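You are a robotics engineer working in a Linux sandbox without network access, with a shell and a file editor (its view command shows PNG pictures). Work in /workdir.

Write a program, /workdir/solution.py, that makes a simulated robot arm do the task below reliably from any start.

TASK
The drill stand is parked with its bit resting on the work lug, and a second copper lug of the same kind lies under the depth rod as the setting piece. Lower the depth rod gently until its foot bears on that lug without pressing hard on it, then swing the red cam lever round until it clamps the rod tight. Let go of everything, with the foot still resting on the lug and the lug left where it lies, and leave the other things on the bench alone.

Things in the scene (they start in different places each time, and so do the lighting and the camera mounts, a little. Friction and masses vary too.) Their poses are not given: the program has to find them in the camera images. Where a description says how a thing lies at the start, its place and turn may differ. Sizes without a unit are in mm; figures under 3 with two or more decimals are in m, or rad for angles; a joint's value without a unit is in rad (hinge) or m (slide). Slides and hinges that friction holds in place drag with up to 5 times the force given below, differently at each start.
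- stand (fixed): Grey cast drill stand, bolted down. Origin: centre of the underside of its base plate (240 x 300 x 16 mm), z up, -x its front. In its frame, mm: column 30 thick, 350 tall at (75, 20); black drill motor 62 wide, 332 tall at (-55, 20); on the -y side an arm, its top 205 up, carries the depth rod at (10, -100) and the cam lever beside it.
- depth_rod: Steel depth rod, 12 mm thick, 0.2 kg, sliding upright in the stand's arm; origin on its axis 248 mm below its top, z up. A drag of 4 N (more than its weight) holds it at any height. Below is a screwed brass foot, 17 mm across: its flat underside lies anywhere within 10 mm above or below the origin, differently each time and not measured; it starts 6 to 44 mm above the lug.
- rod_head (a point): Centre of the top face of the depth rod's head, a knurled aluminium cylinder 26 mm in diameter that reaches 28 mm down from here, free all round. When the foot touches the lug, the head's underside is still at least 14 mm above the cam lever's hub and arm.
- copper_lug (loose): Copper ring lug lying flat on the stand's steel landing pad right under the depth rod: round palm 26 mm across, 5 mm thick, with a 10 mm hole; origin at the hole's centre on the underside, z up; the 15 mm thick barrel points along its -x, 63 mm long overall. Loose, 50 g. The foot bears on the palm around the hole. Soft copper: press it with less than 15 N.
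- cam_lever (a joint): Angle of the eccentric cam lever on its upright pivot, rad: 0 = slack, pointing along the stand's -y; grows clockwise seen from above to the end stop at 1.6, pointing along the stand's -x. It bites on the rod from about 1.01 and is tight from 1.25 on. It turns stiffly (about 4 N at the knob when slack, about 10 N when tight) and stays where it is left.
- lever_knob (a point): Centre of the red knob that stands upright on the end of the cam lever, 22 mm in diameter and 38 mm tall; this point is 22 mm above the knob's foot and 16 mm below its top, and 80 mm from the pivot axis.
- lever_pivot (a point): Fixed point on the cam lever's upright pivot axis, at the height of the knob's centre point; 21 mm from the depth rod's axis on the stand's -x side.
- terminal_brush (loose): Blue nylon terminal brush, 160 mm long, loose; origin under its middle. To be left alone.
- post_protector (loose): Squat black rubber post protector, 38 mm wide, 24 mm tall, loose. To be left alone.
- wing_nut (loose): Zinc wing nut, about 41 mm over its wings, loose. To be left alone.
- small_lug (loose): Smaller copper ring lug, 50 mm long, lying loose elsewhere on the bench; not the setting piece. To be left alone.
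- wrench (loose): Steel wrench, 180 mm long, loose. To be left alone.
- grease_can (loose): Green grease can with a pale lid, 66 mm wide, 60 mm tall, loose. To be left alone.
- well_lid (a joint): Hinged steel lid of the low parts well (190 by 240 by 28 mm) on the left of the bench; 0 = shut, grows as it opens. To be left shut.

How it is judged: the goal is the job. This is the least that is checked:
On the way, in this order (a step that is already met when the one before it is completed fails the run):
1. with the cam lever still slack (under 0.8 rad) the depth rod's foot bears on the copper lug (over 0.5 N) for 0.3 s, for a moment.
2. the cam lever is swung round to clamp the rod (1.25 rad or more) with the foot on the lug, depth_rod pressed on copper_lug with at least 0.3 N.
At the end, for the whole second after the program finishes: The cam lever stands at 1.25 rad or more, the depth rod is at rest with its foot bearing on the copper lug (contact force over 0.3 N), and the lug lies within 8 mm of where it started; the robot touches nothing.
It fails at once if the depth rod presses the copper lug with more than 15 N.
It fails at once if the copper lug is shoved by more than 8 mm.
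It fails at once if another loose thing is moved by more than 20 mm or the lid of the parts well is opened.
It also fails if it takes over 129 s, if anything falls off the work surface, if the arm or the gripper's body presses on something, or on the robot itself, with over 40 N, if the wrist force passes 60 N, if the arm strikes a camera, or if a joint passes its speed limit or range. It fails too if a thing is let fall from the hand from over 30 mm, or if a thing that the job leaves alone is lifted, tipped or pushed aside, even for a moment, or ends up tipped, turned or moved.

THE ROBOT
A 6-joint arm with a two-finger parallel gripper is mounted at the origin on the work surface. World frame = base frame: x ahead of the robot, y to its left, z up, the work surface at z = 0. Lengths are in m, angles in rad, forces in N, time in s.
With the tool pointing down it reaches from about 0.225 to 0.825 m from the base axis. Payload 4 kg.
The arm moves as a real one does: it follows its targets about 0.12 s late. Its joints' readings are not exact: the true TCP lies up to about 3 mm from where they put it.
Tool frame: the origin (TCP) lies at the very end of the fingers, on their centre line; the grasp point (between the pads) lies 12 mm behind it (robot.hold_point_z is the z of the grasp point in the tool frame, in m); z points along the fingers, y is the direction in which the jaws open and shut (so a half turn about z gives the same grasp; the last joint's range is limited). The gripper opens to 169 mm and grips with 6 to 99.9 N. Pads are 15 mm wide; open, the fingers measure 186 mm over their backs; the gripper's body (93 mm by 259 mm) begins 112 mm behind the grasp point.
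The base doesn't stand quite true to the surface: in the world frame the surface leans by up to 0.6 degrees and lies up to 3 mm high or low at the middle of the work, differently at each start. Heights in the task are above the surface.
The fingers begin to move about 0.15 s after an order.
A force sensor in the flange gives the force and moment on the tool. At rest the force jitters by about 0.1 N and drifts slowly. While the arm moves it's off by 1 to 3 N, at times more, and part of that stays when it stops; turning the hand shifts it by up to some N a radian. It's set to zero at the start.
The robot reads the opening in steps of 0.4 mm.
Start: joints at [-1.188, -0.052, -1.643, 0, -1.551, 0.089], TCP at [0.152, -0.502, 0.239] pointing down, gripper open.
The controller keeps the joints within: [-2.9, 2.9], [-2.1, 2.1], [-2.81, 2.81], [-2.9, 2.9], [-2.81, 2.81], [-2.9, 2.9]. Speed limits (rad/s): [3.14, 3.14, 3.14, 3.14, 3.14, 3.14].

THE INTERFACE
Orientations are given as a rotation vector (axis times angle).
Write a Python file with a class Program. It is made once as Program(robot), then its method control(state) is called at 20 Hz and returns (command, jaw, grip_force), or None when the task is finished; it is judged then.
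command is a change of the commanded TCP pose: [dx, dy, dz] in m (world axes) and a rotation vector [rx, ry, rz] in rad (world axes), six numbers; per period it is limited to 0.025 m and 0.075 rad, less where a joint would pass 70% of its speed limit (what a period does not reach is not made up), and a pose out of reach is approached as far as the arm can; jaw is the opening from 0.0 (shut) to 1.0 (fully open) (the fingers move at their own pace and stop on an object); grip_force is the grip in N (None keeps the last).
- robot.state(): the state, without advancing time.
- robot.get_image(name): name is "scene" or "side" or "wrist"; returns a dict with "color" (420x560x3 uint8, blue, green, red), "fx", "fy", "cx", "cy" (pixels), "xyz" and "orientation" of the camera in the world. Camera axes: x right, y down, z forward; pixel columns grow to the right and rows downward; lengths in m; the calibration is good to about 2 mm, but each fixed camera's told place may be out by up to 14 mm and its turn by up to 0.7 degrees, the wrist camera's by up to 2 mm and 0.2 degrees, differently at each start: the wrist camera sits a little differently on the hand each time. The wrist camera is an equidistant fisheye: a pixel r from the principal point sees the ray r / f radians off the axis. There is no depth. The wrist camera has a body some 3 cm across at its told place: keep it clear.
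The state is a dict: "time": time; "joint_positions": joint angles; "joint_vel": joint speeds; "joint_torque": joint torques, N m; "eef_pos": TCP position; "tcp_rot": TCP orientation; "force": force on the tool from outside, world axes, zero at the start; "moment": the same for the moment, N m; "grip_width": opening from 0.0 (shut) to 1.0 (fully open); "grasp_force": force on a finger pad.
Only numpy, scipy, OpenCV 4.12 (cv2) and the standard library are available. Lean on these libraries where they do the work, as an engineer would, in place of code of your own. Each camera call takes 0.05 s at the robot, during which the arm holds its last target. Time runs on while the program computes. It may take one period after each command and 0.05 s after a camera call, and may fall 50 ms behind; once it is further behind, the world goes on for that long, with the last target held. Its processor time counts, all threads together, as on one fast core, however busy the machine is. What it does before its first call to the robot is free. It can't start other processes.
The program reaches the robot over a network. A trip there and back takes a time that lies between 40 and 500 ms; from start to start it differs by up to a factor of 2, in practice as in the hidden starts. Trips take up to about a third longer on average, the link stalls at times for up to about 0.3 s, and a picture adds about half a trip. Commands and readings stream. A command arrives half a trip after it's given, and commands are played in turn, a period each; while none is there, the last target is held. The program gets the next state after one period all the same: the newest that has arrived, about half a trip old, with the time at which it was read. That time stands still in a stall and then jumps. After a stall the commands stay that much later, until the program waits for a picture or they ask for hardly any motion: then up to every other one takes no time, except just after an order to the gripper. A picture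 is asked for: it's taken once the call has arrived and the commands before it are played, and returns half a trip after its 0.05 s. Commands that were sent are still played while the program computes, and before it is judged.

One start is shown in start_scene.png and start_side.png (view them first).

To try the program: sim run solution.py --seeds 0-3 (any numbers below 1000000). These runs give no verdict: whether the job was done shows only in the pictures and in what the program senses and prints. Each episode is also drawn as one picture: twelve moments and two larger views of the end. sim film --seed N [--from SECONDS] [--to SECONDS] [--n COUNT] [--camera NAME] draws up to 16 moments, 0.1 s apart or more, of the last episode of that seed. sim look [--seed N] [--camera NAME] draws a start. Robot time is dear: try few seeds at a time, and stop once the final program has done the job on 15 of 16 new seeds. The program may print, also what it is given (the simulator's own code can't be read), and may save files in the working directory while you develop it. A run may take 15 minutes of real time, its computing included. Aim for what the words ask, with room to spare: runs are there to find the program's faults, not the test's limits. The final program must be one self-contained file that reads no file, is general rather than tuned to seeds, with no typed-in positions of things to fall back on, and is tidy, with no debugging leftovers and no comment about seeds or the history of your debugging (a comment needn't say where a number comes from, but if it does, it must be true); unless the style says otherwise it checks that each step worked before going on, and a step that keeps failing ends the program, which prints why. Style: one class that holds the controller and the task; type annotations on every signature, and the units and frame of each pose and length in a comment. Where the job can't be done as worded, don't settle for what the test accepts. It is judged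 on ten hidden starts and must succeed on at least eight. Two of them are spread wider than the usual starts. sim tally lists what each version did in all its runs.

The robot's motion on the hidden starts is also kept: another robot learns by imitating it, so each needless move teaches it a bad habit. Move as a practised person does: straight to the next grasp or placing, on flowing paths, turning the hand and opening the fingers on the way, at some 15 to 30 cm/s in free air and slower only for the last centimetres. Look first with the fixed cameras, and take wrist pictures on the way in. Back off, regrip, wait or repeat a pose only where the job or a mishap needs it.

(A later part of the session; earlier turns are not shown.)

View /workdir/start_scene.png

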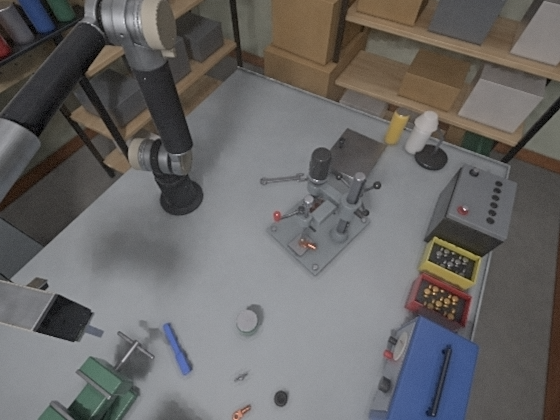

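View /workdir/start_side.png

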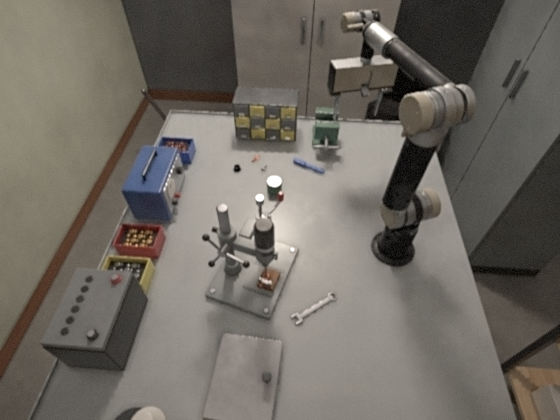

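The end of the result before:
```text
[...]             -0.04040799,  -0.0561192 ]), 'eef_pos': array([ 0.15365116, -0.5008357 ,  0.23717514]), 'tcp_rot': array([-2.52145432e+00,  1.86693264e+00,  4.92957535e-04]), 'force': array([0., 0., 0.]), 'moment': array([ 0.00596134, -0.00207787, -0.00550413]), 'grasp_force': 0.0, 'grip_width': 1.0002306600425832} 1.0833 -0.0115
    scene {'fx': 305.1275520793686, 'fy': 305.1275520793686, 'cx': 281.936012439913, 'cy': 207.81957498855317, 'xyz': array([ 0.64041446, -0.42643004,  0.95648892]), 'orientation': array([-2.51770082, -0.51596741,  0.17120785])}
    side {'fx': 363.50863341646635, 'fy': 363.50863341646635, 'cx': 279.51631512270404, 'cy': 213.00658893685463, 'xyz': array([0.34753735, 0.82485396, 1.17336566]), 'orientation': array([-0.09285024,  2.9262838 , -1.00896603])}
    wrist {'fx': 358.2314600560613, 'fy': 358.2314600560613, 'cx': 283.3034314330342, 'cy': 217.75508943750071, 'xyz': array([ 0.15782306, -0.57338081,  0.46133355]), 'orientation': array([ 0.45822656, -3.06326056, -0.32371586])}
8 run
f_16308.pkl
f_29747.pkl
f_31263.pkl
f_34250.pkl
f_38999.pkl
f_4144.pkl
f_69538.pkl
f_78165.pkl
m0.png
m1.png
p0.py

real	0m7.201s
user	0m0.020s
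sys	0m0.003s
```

```bash
cd /workdir/dev; i=0; for k in 29747 69538 78165 16308 38999 31263 34250 4144; do mv f_$k.pkl fix_$i.pkl; i=$((i+1)); done
cat > c.py <<'E'
import pickle,cv2,numpy as np
from scipy.spatial.transform import Rotation as R
np.set_printoptions(precision=4,suppress=True,linewidth=170)
def proj(c,P,fish=False):
    q=(np.atleast_2d(P)-c['xyz'])@R.from_rotvec(c['orientation']).as_matrix()
    if fish:
        r=np.hypot(q[:,0],q[:,1]); s=np.arctan2(r,q[:,2])/r
    else: s=1/q[:,2]
    return np.c_[c['cx']+c['fx']*q[:,0]*s,c['cy']+c['fy']*q[:,1]*s]
def ray(c,uv,fish=False):
    uv=np.atleast_2d(uv).astype(float)
    x=(uv[:,0]-c['cx'])/c['fx'];y=(uv[:,1]-c['cy'])/c['fy']
    if fish:
        t=np.hypot(x,y); d=np.c_[x*np.sin(t)/t,y*np.sin(t)/t,np.cos(t)]
    else: d=np.c_[x,y,np.ones_like(x)]; d/=np.linalg.norm(d,axis=1)[:,None]
    return d@R.from_rotvec(c['orientation']).as_matrix().T
def atz(c,uv,z,fish=False):
    d=ray(c,uv,fish); return c['xyz']+d*((z-c['xyz'][2])/d[:,2])[:,None]
def tri(os,ds):
    A=sum(np.eye(3)-np.outer(d,d) for d in ds);b=sum((np.eye(3)-np.outer(d,d))@o for o,d in zip(os,ds))
    p=np.linalg.solve(A,b); return p,[np.linalg.norm(np.cross(p-o,d)) for o,d in zip(os,ds)]
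E
python3 -c "
from c import *
K=[((279,237),(272,176)),((316,261),(235,163)),((250,253),(285,167)),((274,232),(271,183)),((305,312),(227,157)),((290,261),(250,178)),((289,280),(248,168)),((281,217),(269,183))]
T=[]
for i in range(8):
    d=pickle.load(open(f'fix_{i}.pkl','rb'))
    p,e=tri([d['scene']['xyz'],d['side']['xyz']],[ray(d['scene'],K[i][0])[0],ray(d['side'],K[i][1])[0]]);print(p,e)
    Rt=R.from_rotvec(d['st']['tcp_rot']);w=d['wrist']
    if i<2:print(Rt.as_matrix(),Rt.inv().apply(w['xyz']-d['st']['eef_pos']),(Rt.inv()*R.from_rotvec(w['orientation'])).as_matrix())
    for n in ('scene','side'):
        u=proj(d[n],p+[0.02,.15,-.07])[0].astype(int)
        T.append(cv2.resize(d[n]['color'][u[1]-70:u[1]+70,u[0]-70:u[0]+70],None,fx=3.5,fy=3.5,interpolation=cv2.INTER_CUBIC))
cv2.imwrite('m0.png',np.vstack([np.hstack(T[i:i+4]) for i in (0,4,8,12)]))
"
```

View /workdir/dev/m0.png

```text
[ 0.4754 -0.0762  0.251 ] [np.float64(0.00027007758091052614), np.float64(0.0002700775809105339)]
[[ 0.2899 -0.9571  0.0015]
 [-0.9571 -0.2898  0.0056]
 [-0.0049 -0.0031 -1.    ]] [ 0.07    0.0165 -0.2244] [[ 0.0004 -0.9786 -0.2058]
 [ 1.      0.0005 -0.0003]
 [ 0.0004 -0.2058  0.9786]]
[ 0.6032 -0.1086  0.2755] [np.float64(0.0002251226666105929), np.float64(0.00022512266661049038)]
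[[ 0.2896 -0.9571  0.0036]
 [-0.9572 -0.2896  0.0005]
 [ 0.0005 -0.0036 -1.    ]] [ 0.07    0.0165 -0.2244] [[ 0.0005 -0.9786 -0.2057]
 [ 1.      0.0006 -0.0003]
 [ 0.0004 -0.2057  0.9786]]
[ 0.4539 -0.1534  0.2371] [np.float64(0.011229119933303605), np.float64(0.011229119933303637)]
[ 0.4692 -0.0852  0.2433] [np.float64(0.003378727393223895), np.float64(0.0033787273932239428)]
[ 0.6212 -0.1953  0.246 ] [np.float64(0.0038242944896556973), np.float64(0.0038242944896556396)]
[ 0.5504 -0.1205  0.22  ] [np.float64(0.004150612806113885), np.float64(0.004150612806113899)]
[ 0.5595 -0.1584  0.2424] [np.float64(0.00048546112540483356), np.float64(0.0004854611254049661)]
[ 0.4618 -0.0299  0.2468] [np.float64(0.004764021351879743), np.float64(0.004764021351879945)]
```

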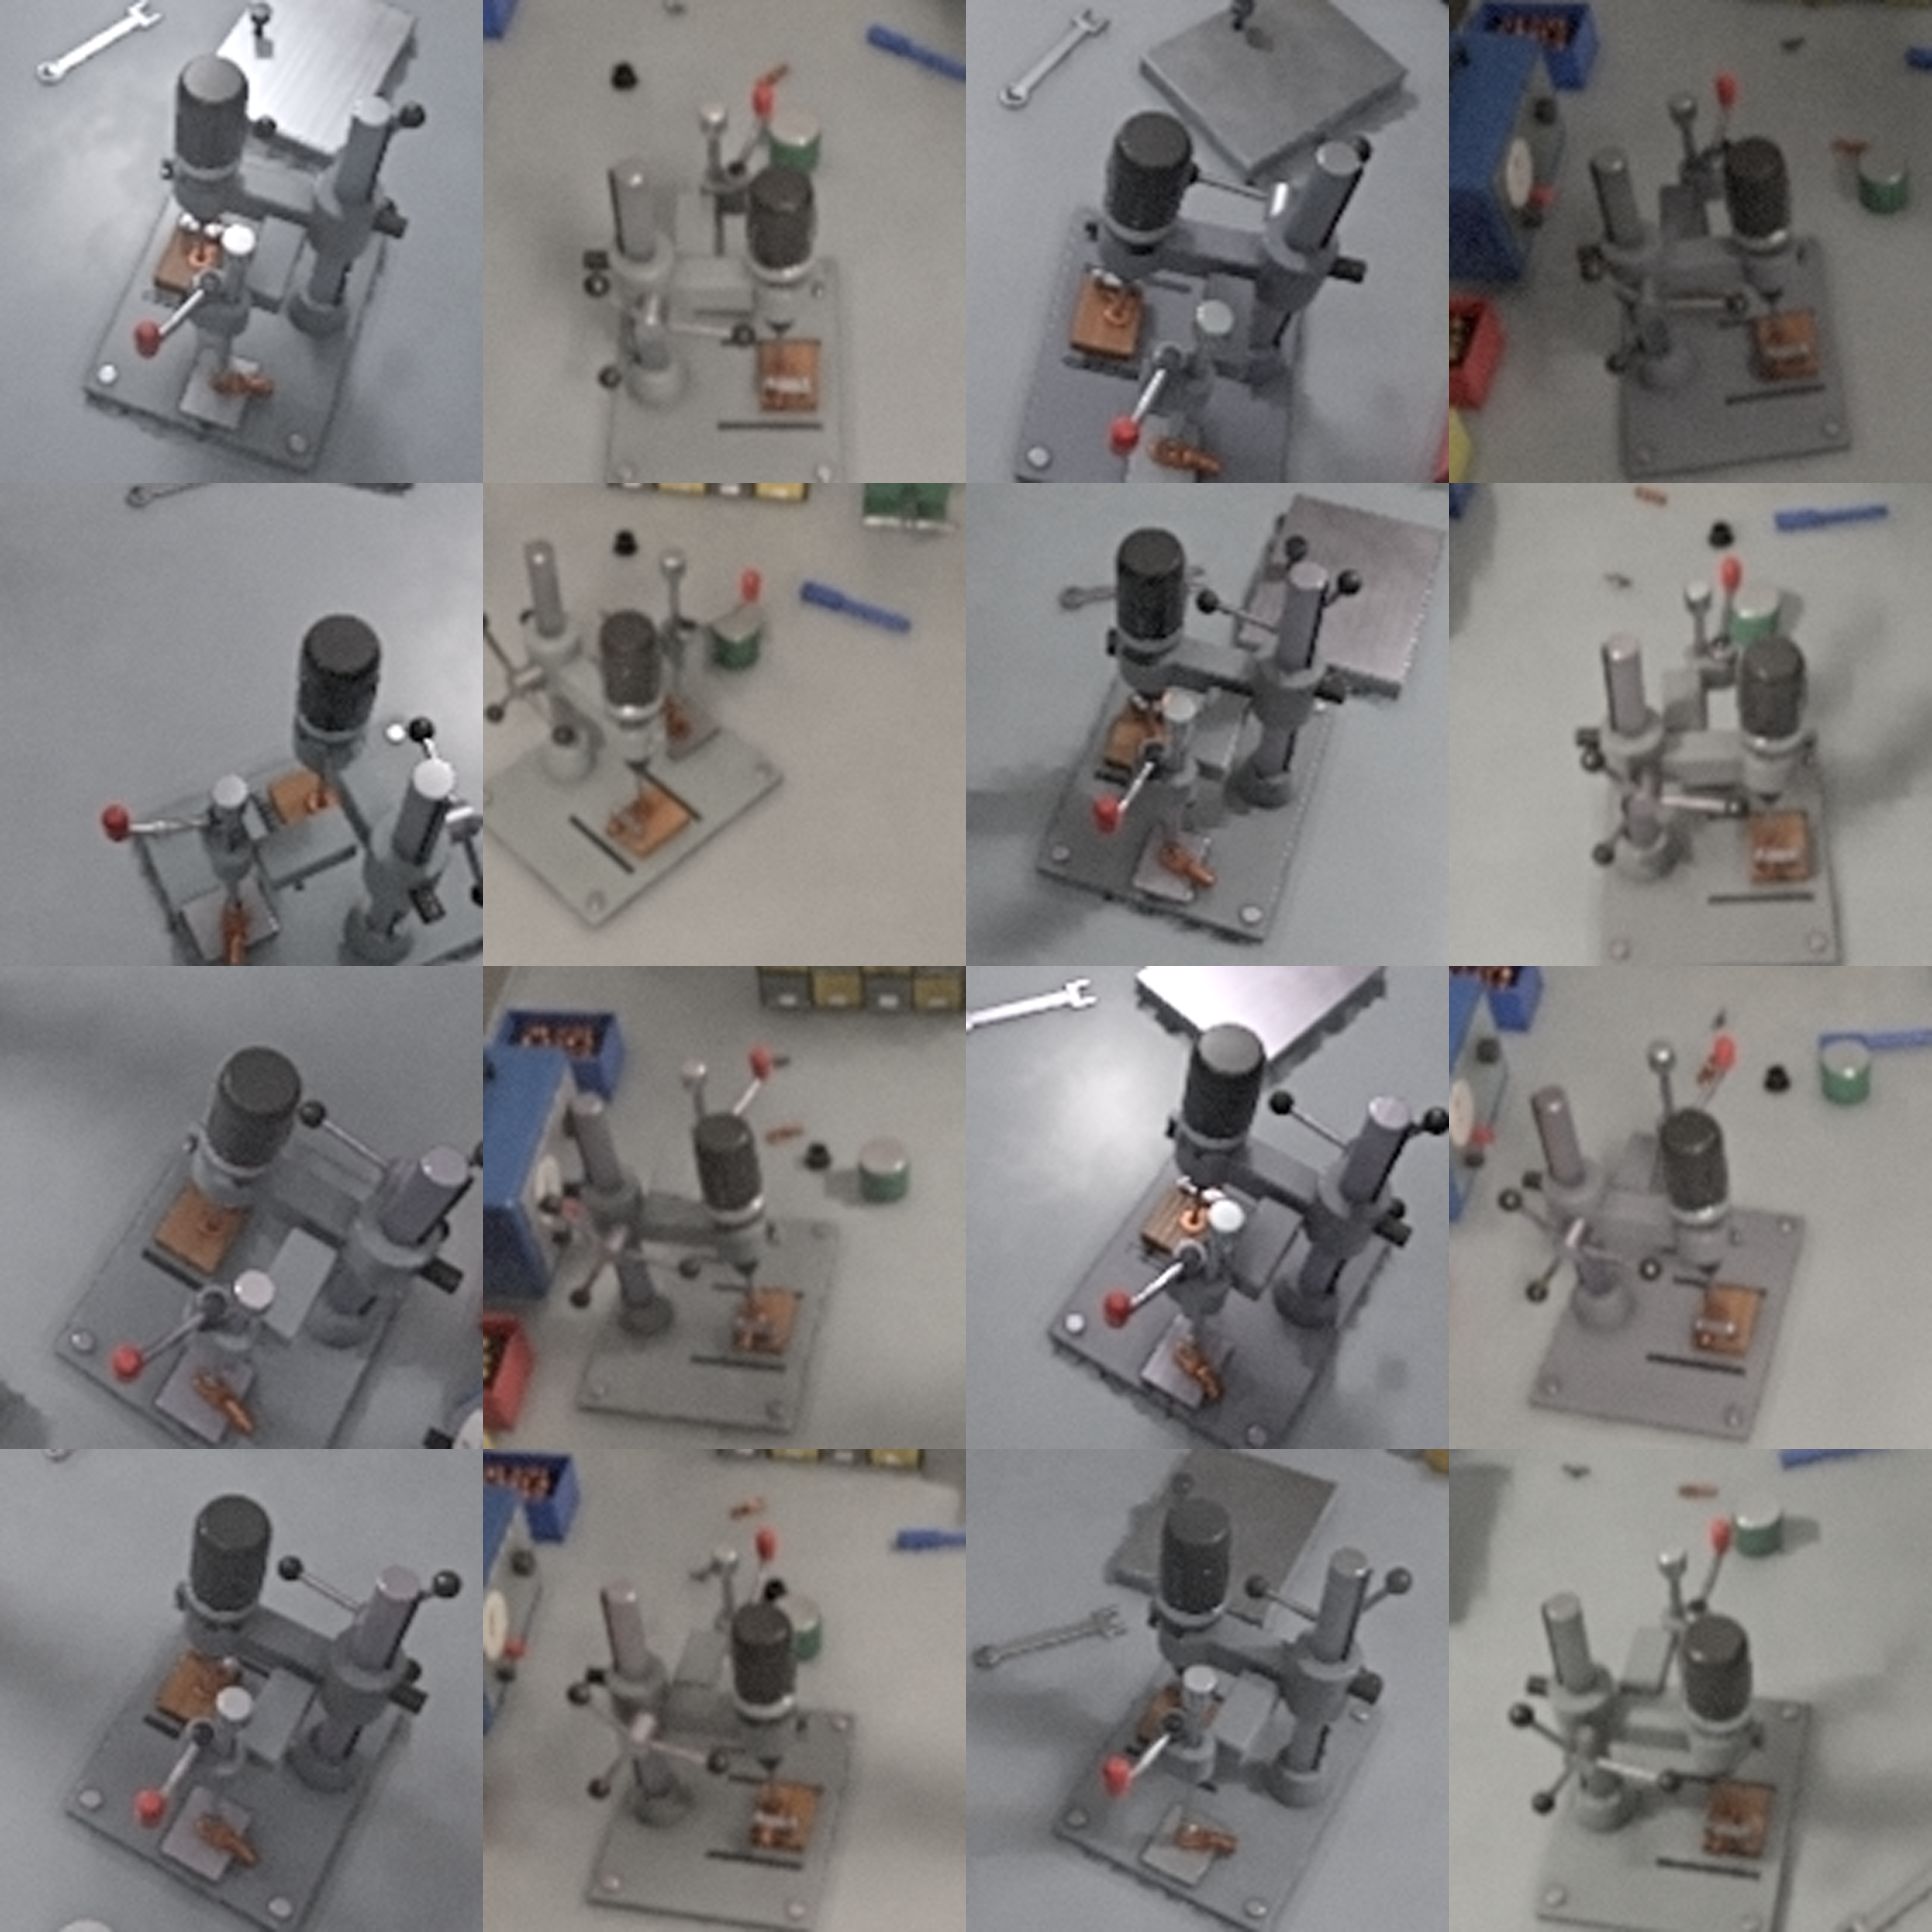

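```bash
cd /workdir/dev; cat > coarse.py <<'E'
from c import *
KZ=0.245
def reds(c):
    b,g,r=cv2.split(cv2.GaussianBlur(c['color'].astype(np.float32),(0,0),0.8))
    m=((r>1.7*g)&(r>1.6*b)&(r>50)&(g-b<0.2*(r-g))).astype(np.uint8)
    n,l,s,ce=cv2.connectedComponentsWithStats(m)
    return [(ce[i],s[i,4]) for i in range(1,n) if 8<=s[i,4]<200]
def coarse(d,verbose=False):
    cams=[d['scene'],d['side']]
    yaws=np.radians(np.arange(-180,180,1.))
    C=[]
    for c in cams:
        g=np.log(cv2.cvtColor(c['color'],cv2.COLOR_BGR2GRAY).astype(np.float32)+10)
        dark=cv2.GaussianBlur(g,(0,0),20)-cv2.GaussianBlur(g,(0,0),4)
        L=[]
        for uv,a in reds(c):
            k=atz(c,uv,KZ)[0]
            m=k+R.from_euler('z',yaws).apply([-.036,.2,.29-KZ])
            u=proj(c,m).astype(np.float32)
            L.append((k,cv2.remap(dark,u[None,:,0],u[None,:,1],1)[0],a))
        C.append(L)
    out=[]
    for k1,s1,a1 in C[0]:
        for k2,s2,a2 in C[1]:
            if np.linalg.norm(k1-k2)<.07:
                s=s1+s2;i=s.argmax();out.append((s[i],(k1*.65+k2*.35),yaws[i],np.linalg.norm(k1-k2),a1,a2,s1[i],s2[i]))
    out.sort(key=lambda x:-x[0])
    if verbose:
        for o in out:print('  ',[np.round(x,3) for x in o])
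    _,k,y=out[0][:3]
    return k-R.from_euler('z',y).apply([-.019,-.18,KZ]),y
if __name__=='__main__':
    for i in range(8):
        print(i,coarse(pickle.load(open(f'fix_{i}.pkl','rb')),1))
E
python3 coarse.py | sed 's/np.float..//g'
cat c.py > p1.py; sed '1d;/__main__/,$d' coarse.py >> p1.py; cat > base.py <<'E'
class Base:
    def __init__(s, robot):
        s.r=robot; s.g=s.run(); s.log=[]; s.jaw=1.0; s.gf=None; s.pics=[]; s.tag=''
    def control(s,st):
        s.st=st
        if not hasattr(s,'p'): s.p=st['eef_pos'].copy(); s.R=R.from_rotvec(st['tcp_rot'])
        try: p,Rn=next(s.g)
        except StopIteration:
            pickle.dump(dict(log=s.log,pics=s.pics,fix=s.fix,o=s.o,yaw=s.yaw),open(f'/workdir/dev/{s.name}_{s.key}.pkl','wb'));return None
        c=np.r_[p-s.p,(Rn*s.R.inv()).as_rotvec()]; s.p=np.array(p);s.R=Rn
        s.log.append(dict(st,cmd=s.p.copy(),tag=s.tag))
        return c,s.jaw,s.gf
    def move(s,p,Rn=None,v=0.25):
        p0=s.p.copy();R0=s.R;w=np.zeros(3) if Rn is None else (Rn*R0.inv()).as_rotvec()
        n=int(max(np.linalg.norm(p-p0)/v*1.5,np.linalg.norm(w)*1.5,.3)*20)
        for i in range(1,n+1):
            t=i/n;t=t*t*(3-2*t)
            yield p0+(p-p0)*t,R.from_rotvec(w*t)*R0
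    def wait(s,t):
        for i in range(int(t*20)): yield s.p,s.R
    def start(s):
        s.fix={n:s.r.get_image(n) for n in('scene','side')}
        s.key=int(abs(s.fix['scene']['xyz'][0])*1e7)%100000
        s.o,s.yaw=coarse(s.fix);s.S=R.from_euler('z',s.yaw)
        s.down=s.S*R.from_matrix([[0,-1,0],[-1,0,0],[0,0,-1]])
    def W(s,*p): return s.o+s.S.apply(p)
    def pic(s): s.pics.append(dict(s.r.get_image('wrist'),st=s.r.state(),cmd=s.p.copy()))
E
cat base.py >> p1.py; cp p1.py head.py; cat >> p1.py <<'E'
class Program(Base):
    name='views'
    def run(s):
        s.start(); s.jaw=.5
        def tilt(a): return R.from_rotvec(s.S.apply([a,0,0]))*s.down
        for p,a in [((-.05,-.29,.17),.75),((-.03,-.24,.31),.3),((0,-.17,.36),.1),((.01,-.1,.36),0),((-.1,-.11,.30),0)]:
            if a==.75: yield from s.move(s.W(-.08,-.3,.25),tilt(.5))
            if p[0]==-.1: yield from s.move(s.W(-.1,-.11,.36))
            yield from s.move(s.W(*p),tilt(a)); s.pic()
            yield from s.wait(.3); s.pic()
E
cd ..; sim run dev/p1.py --seeds 0-1
```

```text
seed 0: stopped at 0.85 s: the program stopped with an error, or used up its computing time (0.85 s)
  peaks (forces smoothed over 0.04 s; joint_speed as a share of its limit): {'wrist_N': 0.08, 'joint_speed': 0.0}
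  printed:
    Traceback (most recent call last):
      File "/workdir/dev/p1.py", line 58, in control
        try: p,Rn=next(s.g)
                  ~~~~^^^^^
      File "/workdir/dev/p1.py", line 82, in run
        s.start(); s.jaw=.5
        ~~~~~~~^^
      File "/workdir/dev/p1.py", line 75, in start
        s.o,s.yaw=coarse(s.fix);s.S=R.from_euler('z',s.yaw)
                  ~~~~~~^^^^^^^
      File "/workdir/dev/p1.py", line 50, in coarse
        _,k,y=out[0][:3]
              ~~~^^^
    IndexError: list index out of range
seed 1: ran (15.21 s)
  peaks (forces smoothed over 0.04 s; joint_speed as a share of its limit): {'wrist_N': 3.93, 'joint_speed': 0.21}
seed 1 drawn, picture: /workdir/pics/film_10_1.png
2 run
Traceback (most recent call last):
  File "/workdir/dev/coarse.py", line 34, in <module>
    print(i,coarse(pickle.load(open(f'fix_{i}.pkl','rb')),1))
            ~~~~~~^^^^^^^^^^^^^^^^^^^^^^^^^^^^^^^^^^^^^^^^^^
  File "/workdir/dev/coarse.py", line 30, in coarse
    _,k,y=out[0][:3]
          ~~~^^^
IndexError: list index out of range
```

```bash
cd /workdir/dev; python3 -c "
from coarse import *
K=[((279,237),(272,176)),((316,261),(235,163)),((250,253),(285,167)),((274,232),(271,183)),((305,312),(227,157)),((290,261),(250,178)),((289,280),(248,168)),((281,217),(269,183))]
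for i in range(8):
    d=pickle.load(open(f'fix_{i}.pkl','rb'))
    for n,k in zip(('scene','side'),K[i]):
        print(i,n,cv2.GaussianBlur(d[n]['color'],(0,0),.8)[k[1],k[0]],[(tuple(u.round().astype(int).tolist()),int(a)) for u,a in reds(d[n])])
d=pickle.load(open('views_69538.pkl','rb'));print(d['o'],d['yaw'])
P=d['pics']
for p in P: print(p['xyz'],p['orientation'],p['st']['eef_pos'],p['cmd'],p['st']['time'])
J=[cv2.resize(p['color'],None,fx=1.6,fy=1.6,interpolation=cv2.INTER_CUBIC) for p in P[1::2]+[P[4]]]
cv2.imwrite('m0.png',np.vstack([np.hstack(J[i:i+2]) for i in (0,2,4)]))
"
```

View /workdir/dev/m0.png

```text
0 scene [ 92  90 141] [((387, 342), 15)]
0 side [ 85  92 153] [((272, 180), 18)]
1 scene [ 85  97 123] [((316, 286), 41), ((393, 347), 47)]
1 side [44 46 97] [((235, 163), 20)]
2 scene [ 48  47 106] [((249, 253), 29), ((387, 337), 23)]
2 side [ 73  79 144] [((285, 168), 10)]
3 scene [ 70  70 124] [((2, 55), 41), ((271, 232), 35), ((409, 290), 78), ((386, 338), 24)]
3 side [ 78  82 156] [((271, 183), 12)]
4 scene [113 109 114] [((3, 60), 102), ((458, 211), 17), ((412, 305), 52), ((302, 319), 39), ((387, 356), 35)]
4 side [ 55  58 100] [((116, 286), 10)]
5 scene [ 54  53 123] [((448, 199), 8), ((290, 261), 32), ((384, 340), 32)]
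5 side [ 88  92 149] [((250, 175), 16)]
6 scene [ 85  85 159] [((289, 281), 27), ((389, 345), 30)]
6 side [ 46  50 103] [((248, 168), 12)]
7 scene [ 76  75 155] [((453, 185), 10), ((280, 217), 33), ((419, 278), 78), ((415, 286), 27), ((398, 334), 38)]
7 side [ 87  91 154] []
[ 0.6235  0.03   -0.    ] 0.08726646259971647
[ 0.5945 -0.4666  0.3046] [ 0.1186 -2.7746 -1.3748] [ 0.5967 -0.2645  0.1695] [ 0.599  -0.2633  0.17  ] 4.7167
[ 0.5997 -0.4685  0.2871] [ 0.1222 -2.7485 -1.4261] [ 0.5977 -0.2636  0.1706] [ 0.599  -0.2633  0.17  ] 5.5167
[ 0.611  -0.3489  0.4928] [ 0.1478 -2.9994 -0.8304] [ 0.6133 -0.2093  0.3088] [ 0.6146 -0.2117  0.31  ] 6.9667
[ 0.6086 -0.3471  0.5037] [ 0.1302 -3.0142 -0.7829] [ 0.6128 -0.2129  0.3103] [ 0.6146 -0.2117  0.31  ] 7.7917
[ 0.6272 -0.2478  0.5665] [ 0.1423 -3.0761 -0.5311] [ 0.637  -0.1379  0.3605] [ 0.6383 -0.1394  0.36  ] 8.8417
[ 0.6285 -0.2341  0.5771] [ 0.1321 -3.0866 -0.4782] [ 0.6365 -0.141   0.3608] [ 0.6383 -0.1394  0.36  ] 9.6583
[ 0.6326 -0.1515  0.5833] [ 0.1354 -3.1065 -0.3508] [ 0.6416 -0.0686  0.3601] [ 0.6422 -0.0687  0.36  ] 10.5833
[ 0.6312 -0.1403  0.5847] [ 0.1358 -3.1096 -0.3235] [ 0.6407 -0.0692  0.3603] [ 0.6422 -0.0687  0.36  ] 11.3833
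[ 0.5222 -0.1606  0.5402] [ 0.1317 -3.1082 -0.3238] [ 0.5313 -0.0894  0.3005] [ 0.5335 -0.0883  0.3   ] 12.875
[ 0.5225 -0.1598  0.5248] [ 0.1359 -3.1098 -0.3236] [ 0.532  -0.0886  0.3003] [ 0.5335 -0.0883  0.3   ] 13.7583
```

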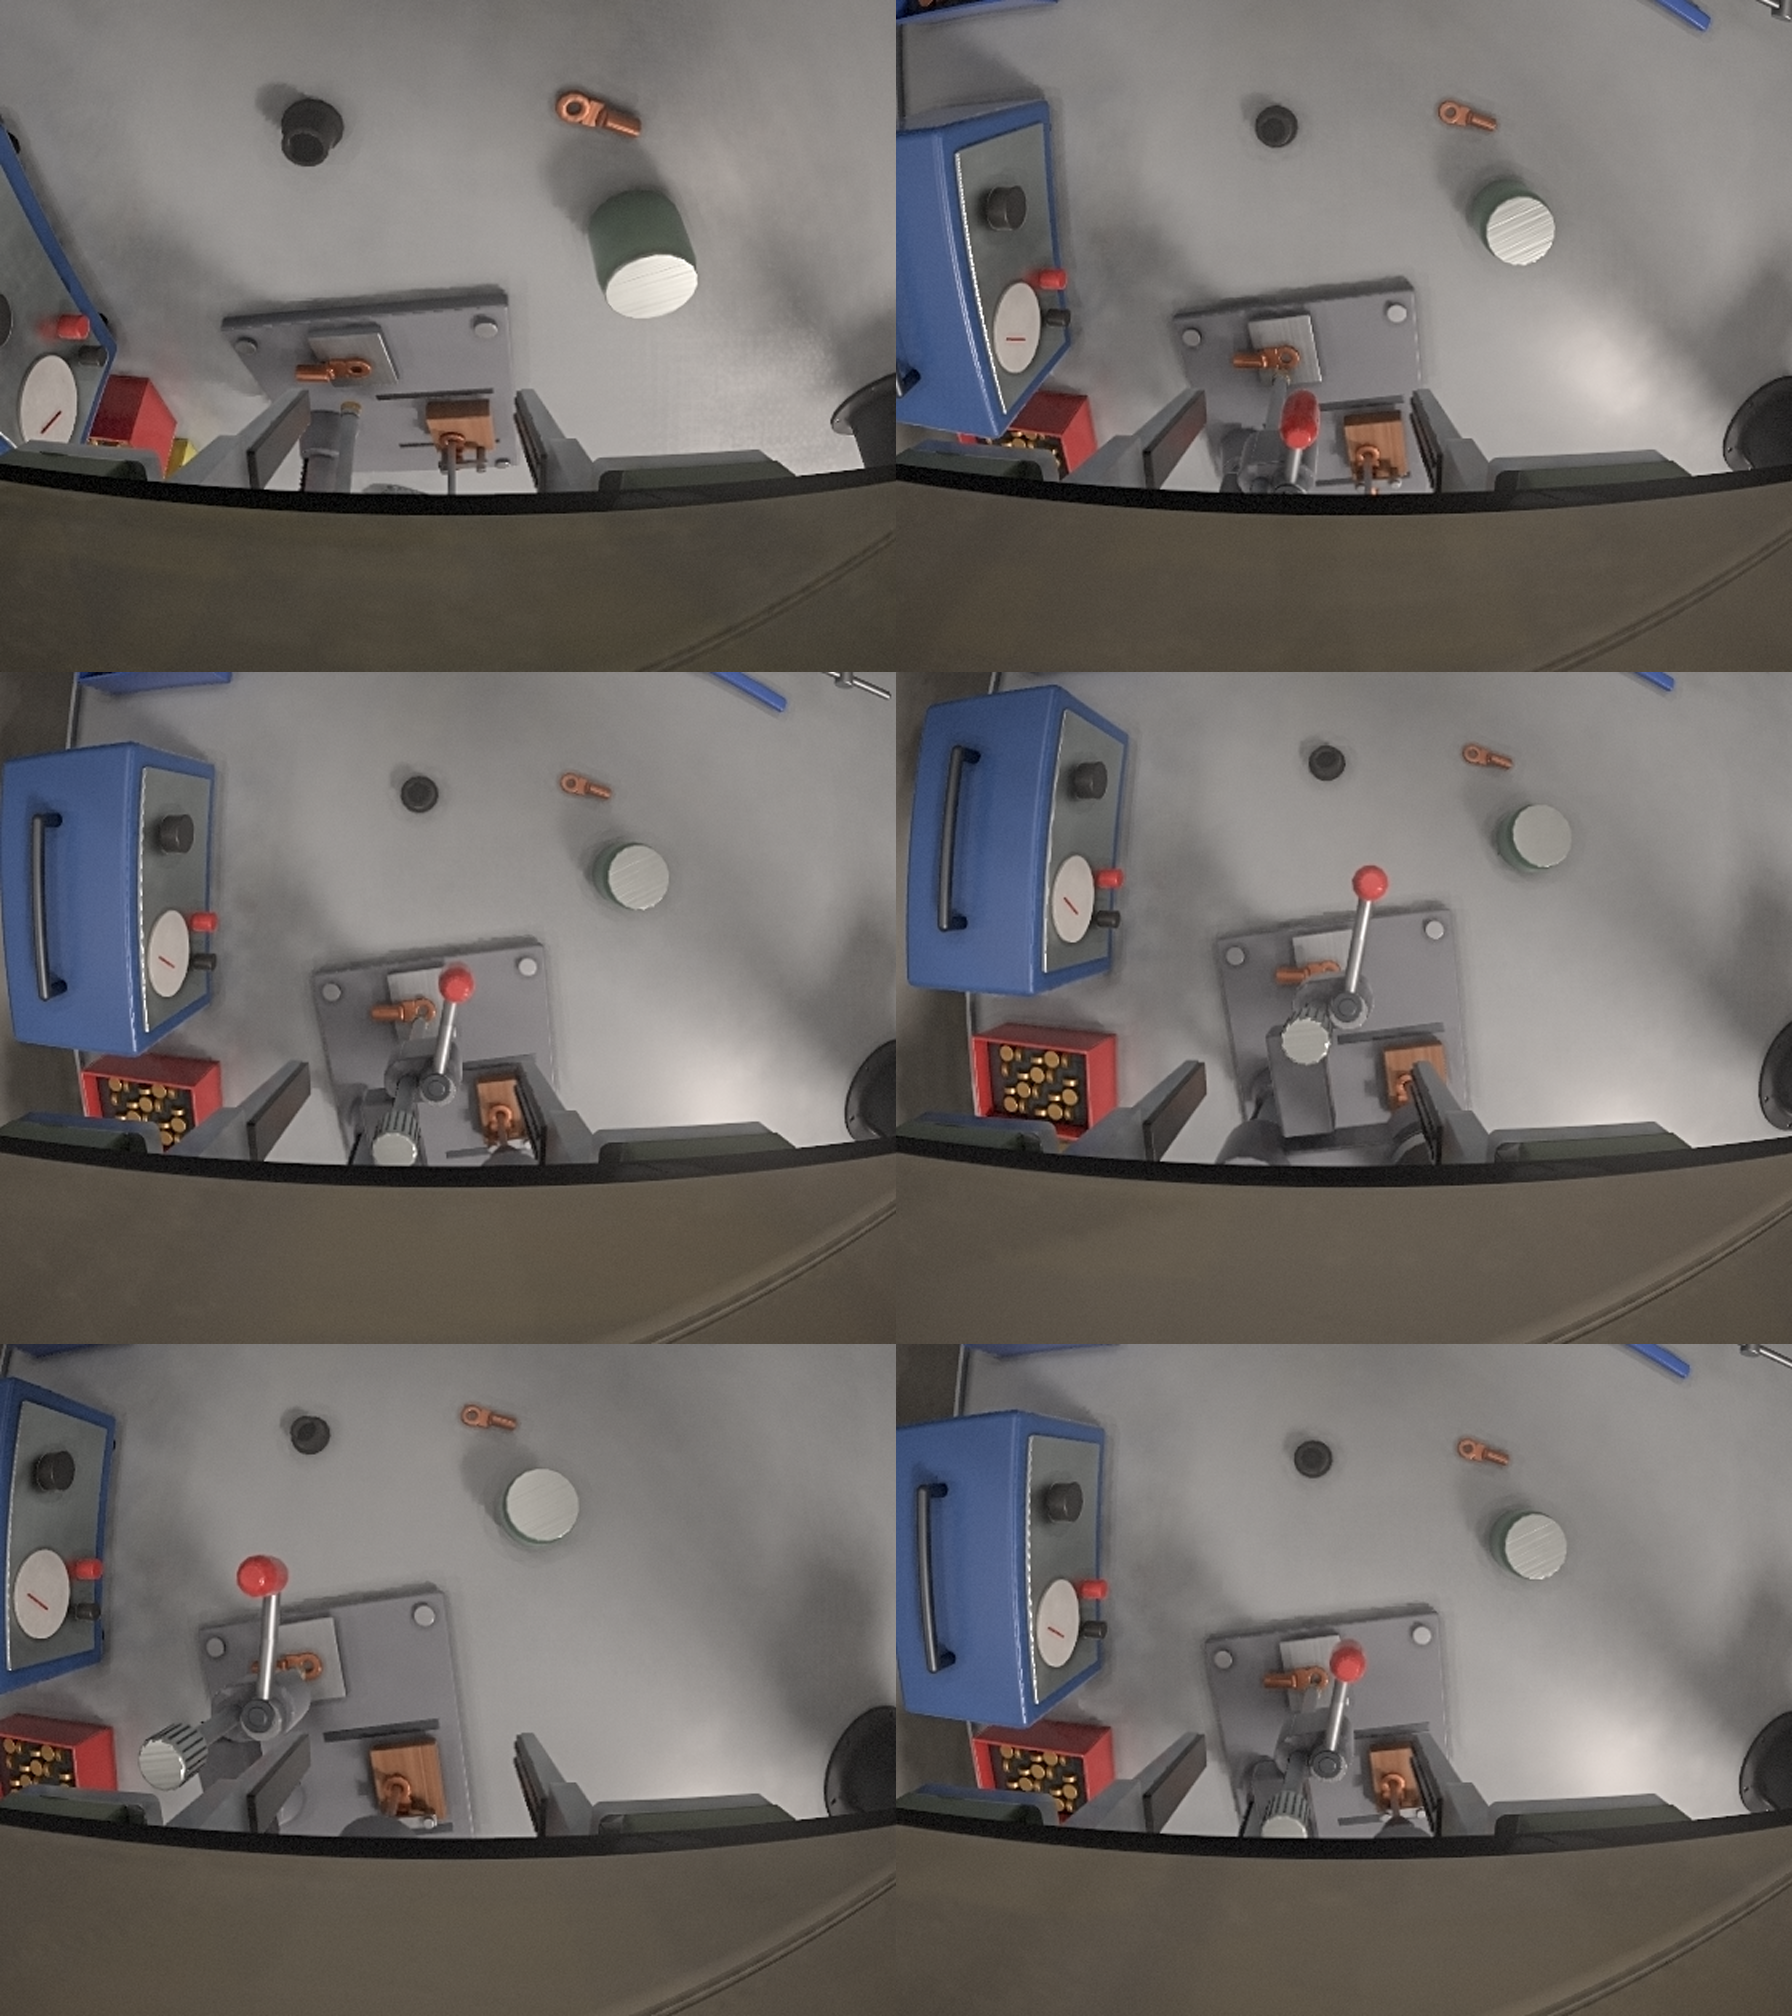

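```bash
cd /workdir/dev; python3 -c "
from c import *
d=pickle.load(open('views_69538.pkl','rb'))
P=d['pics'][1::2]
O=[(130,140),(160,140),(180,140),(180,110),(80,120)]
J=[cv2.resize(p['color'][o[1]:o[1]+180,o[0]:o[0]+200],None,fx=5,fy=5,interpolation=cv2.INTER_CUBIC) for p,o in zip(P,O)]
cv2.imwrite('m0.png',np.vstack([np.hstack([J[1],J[2]]),np.hstack(J[3:5])]))
cv2.imwrite('m1.png',J[0])
"
```

View /workdir/dev/m0.png

View /workdir/dev/m1.png

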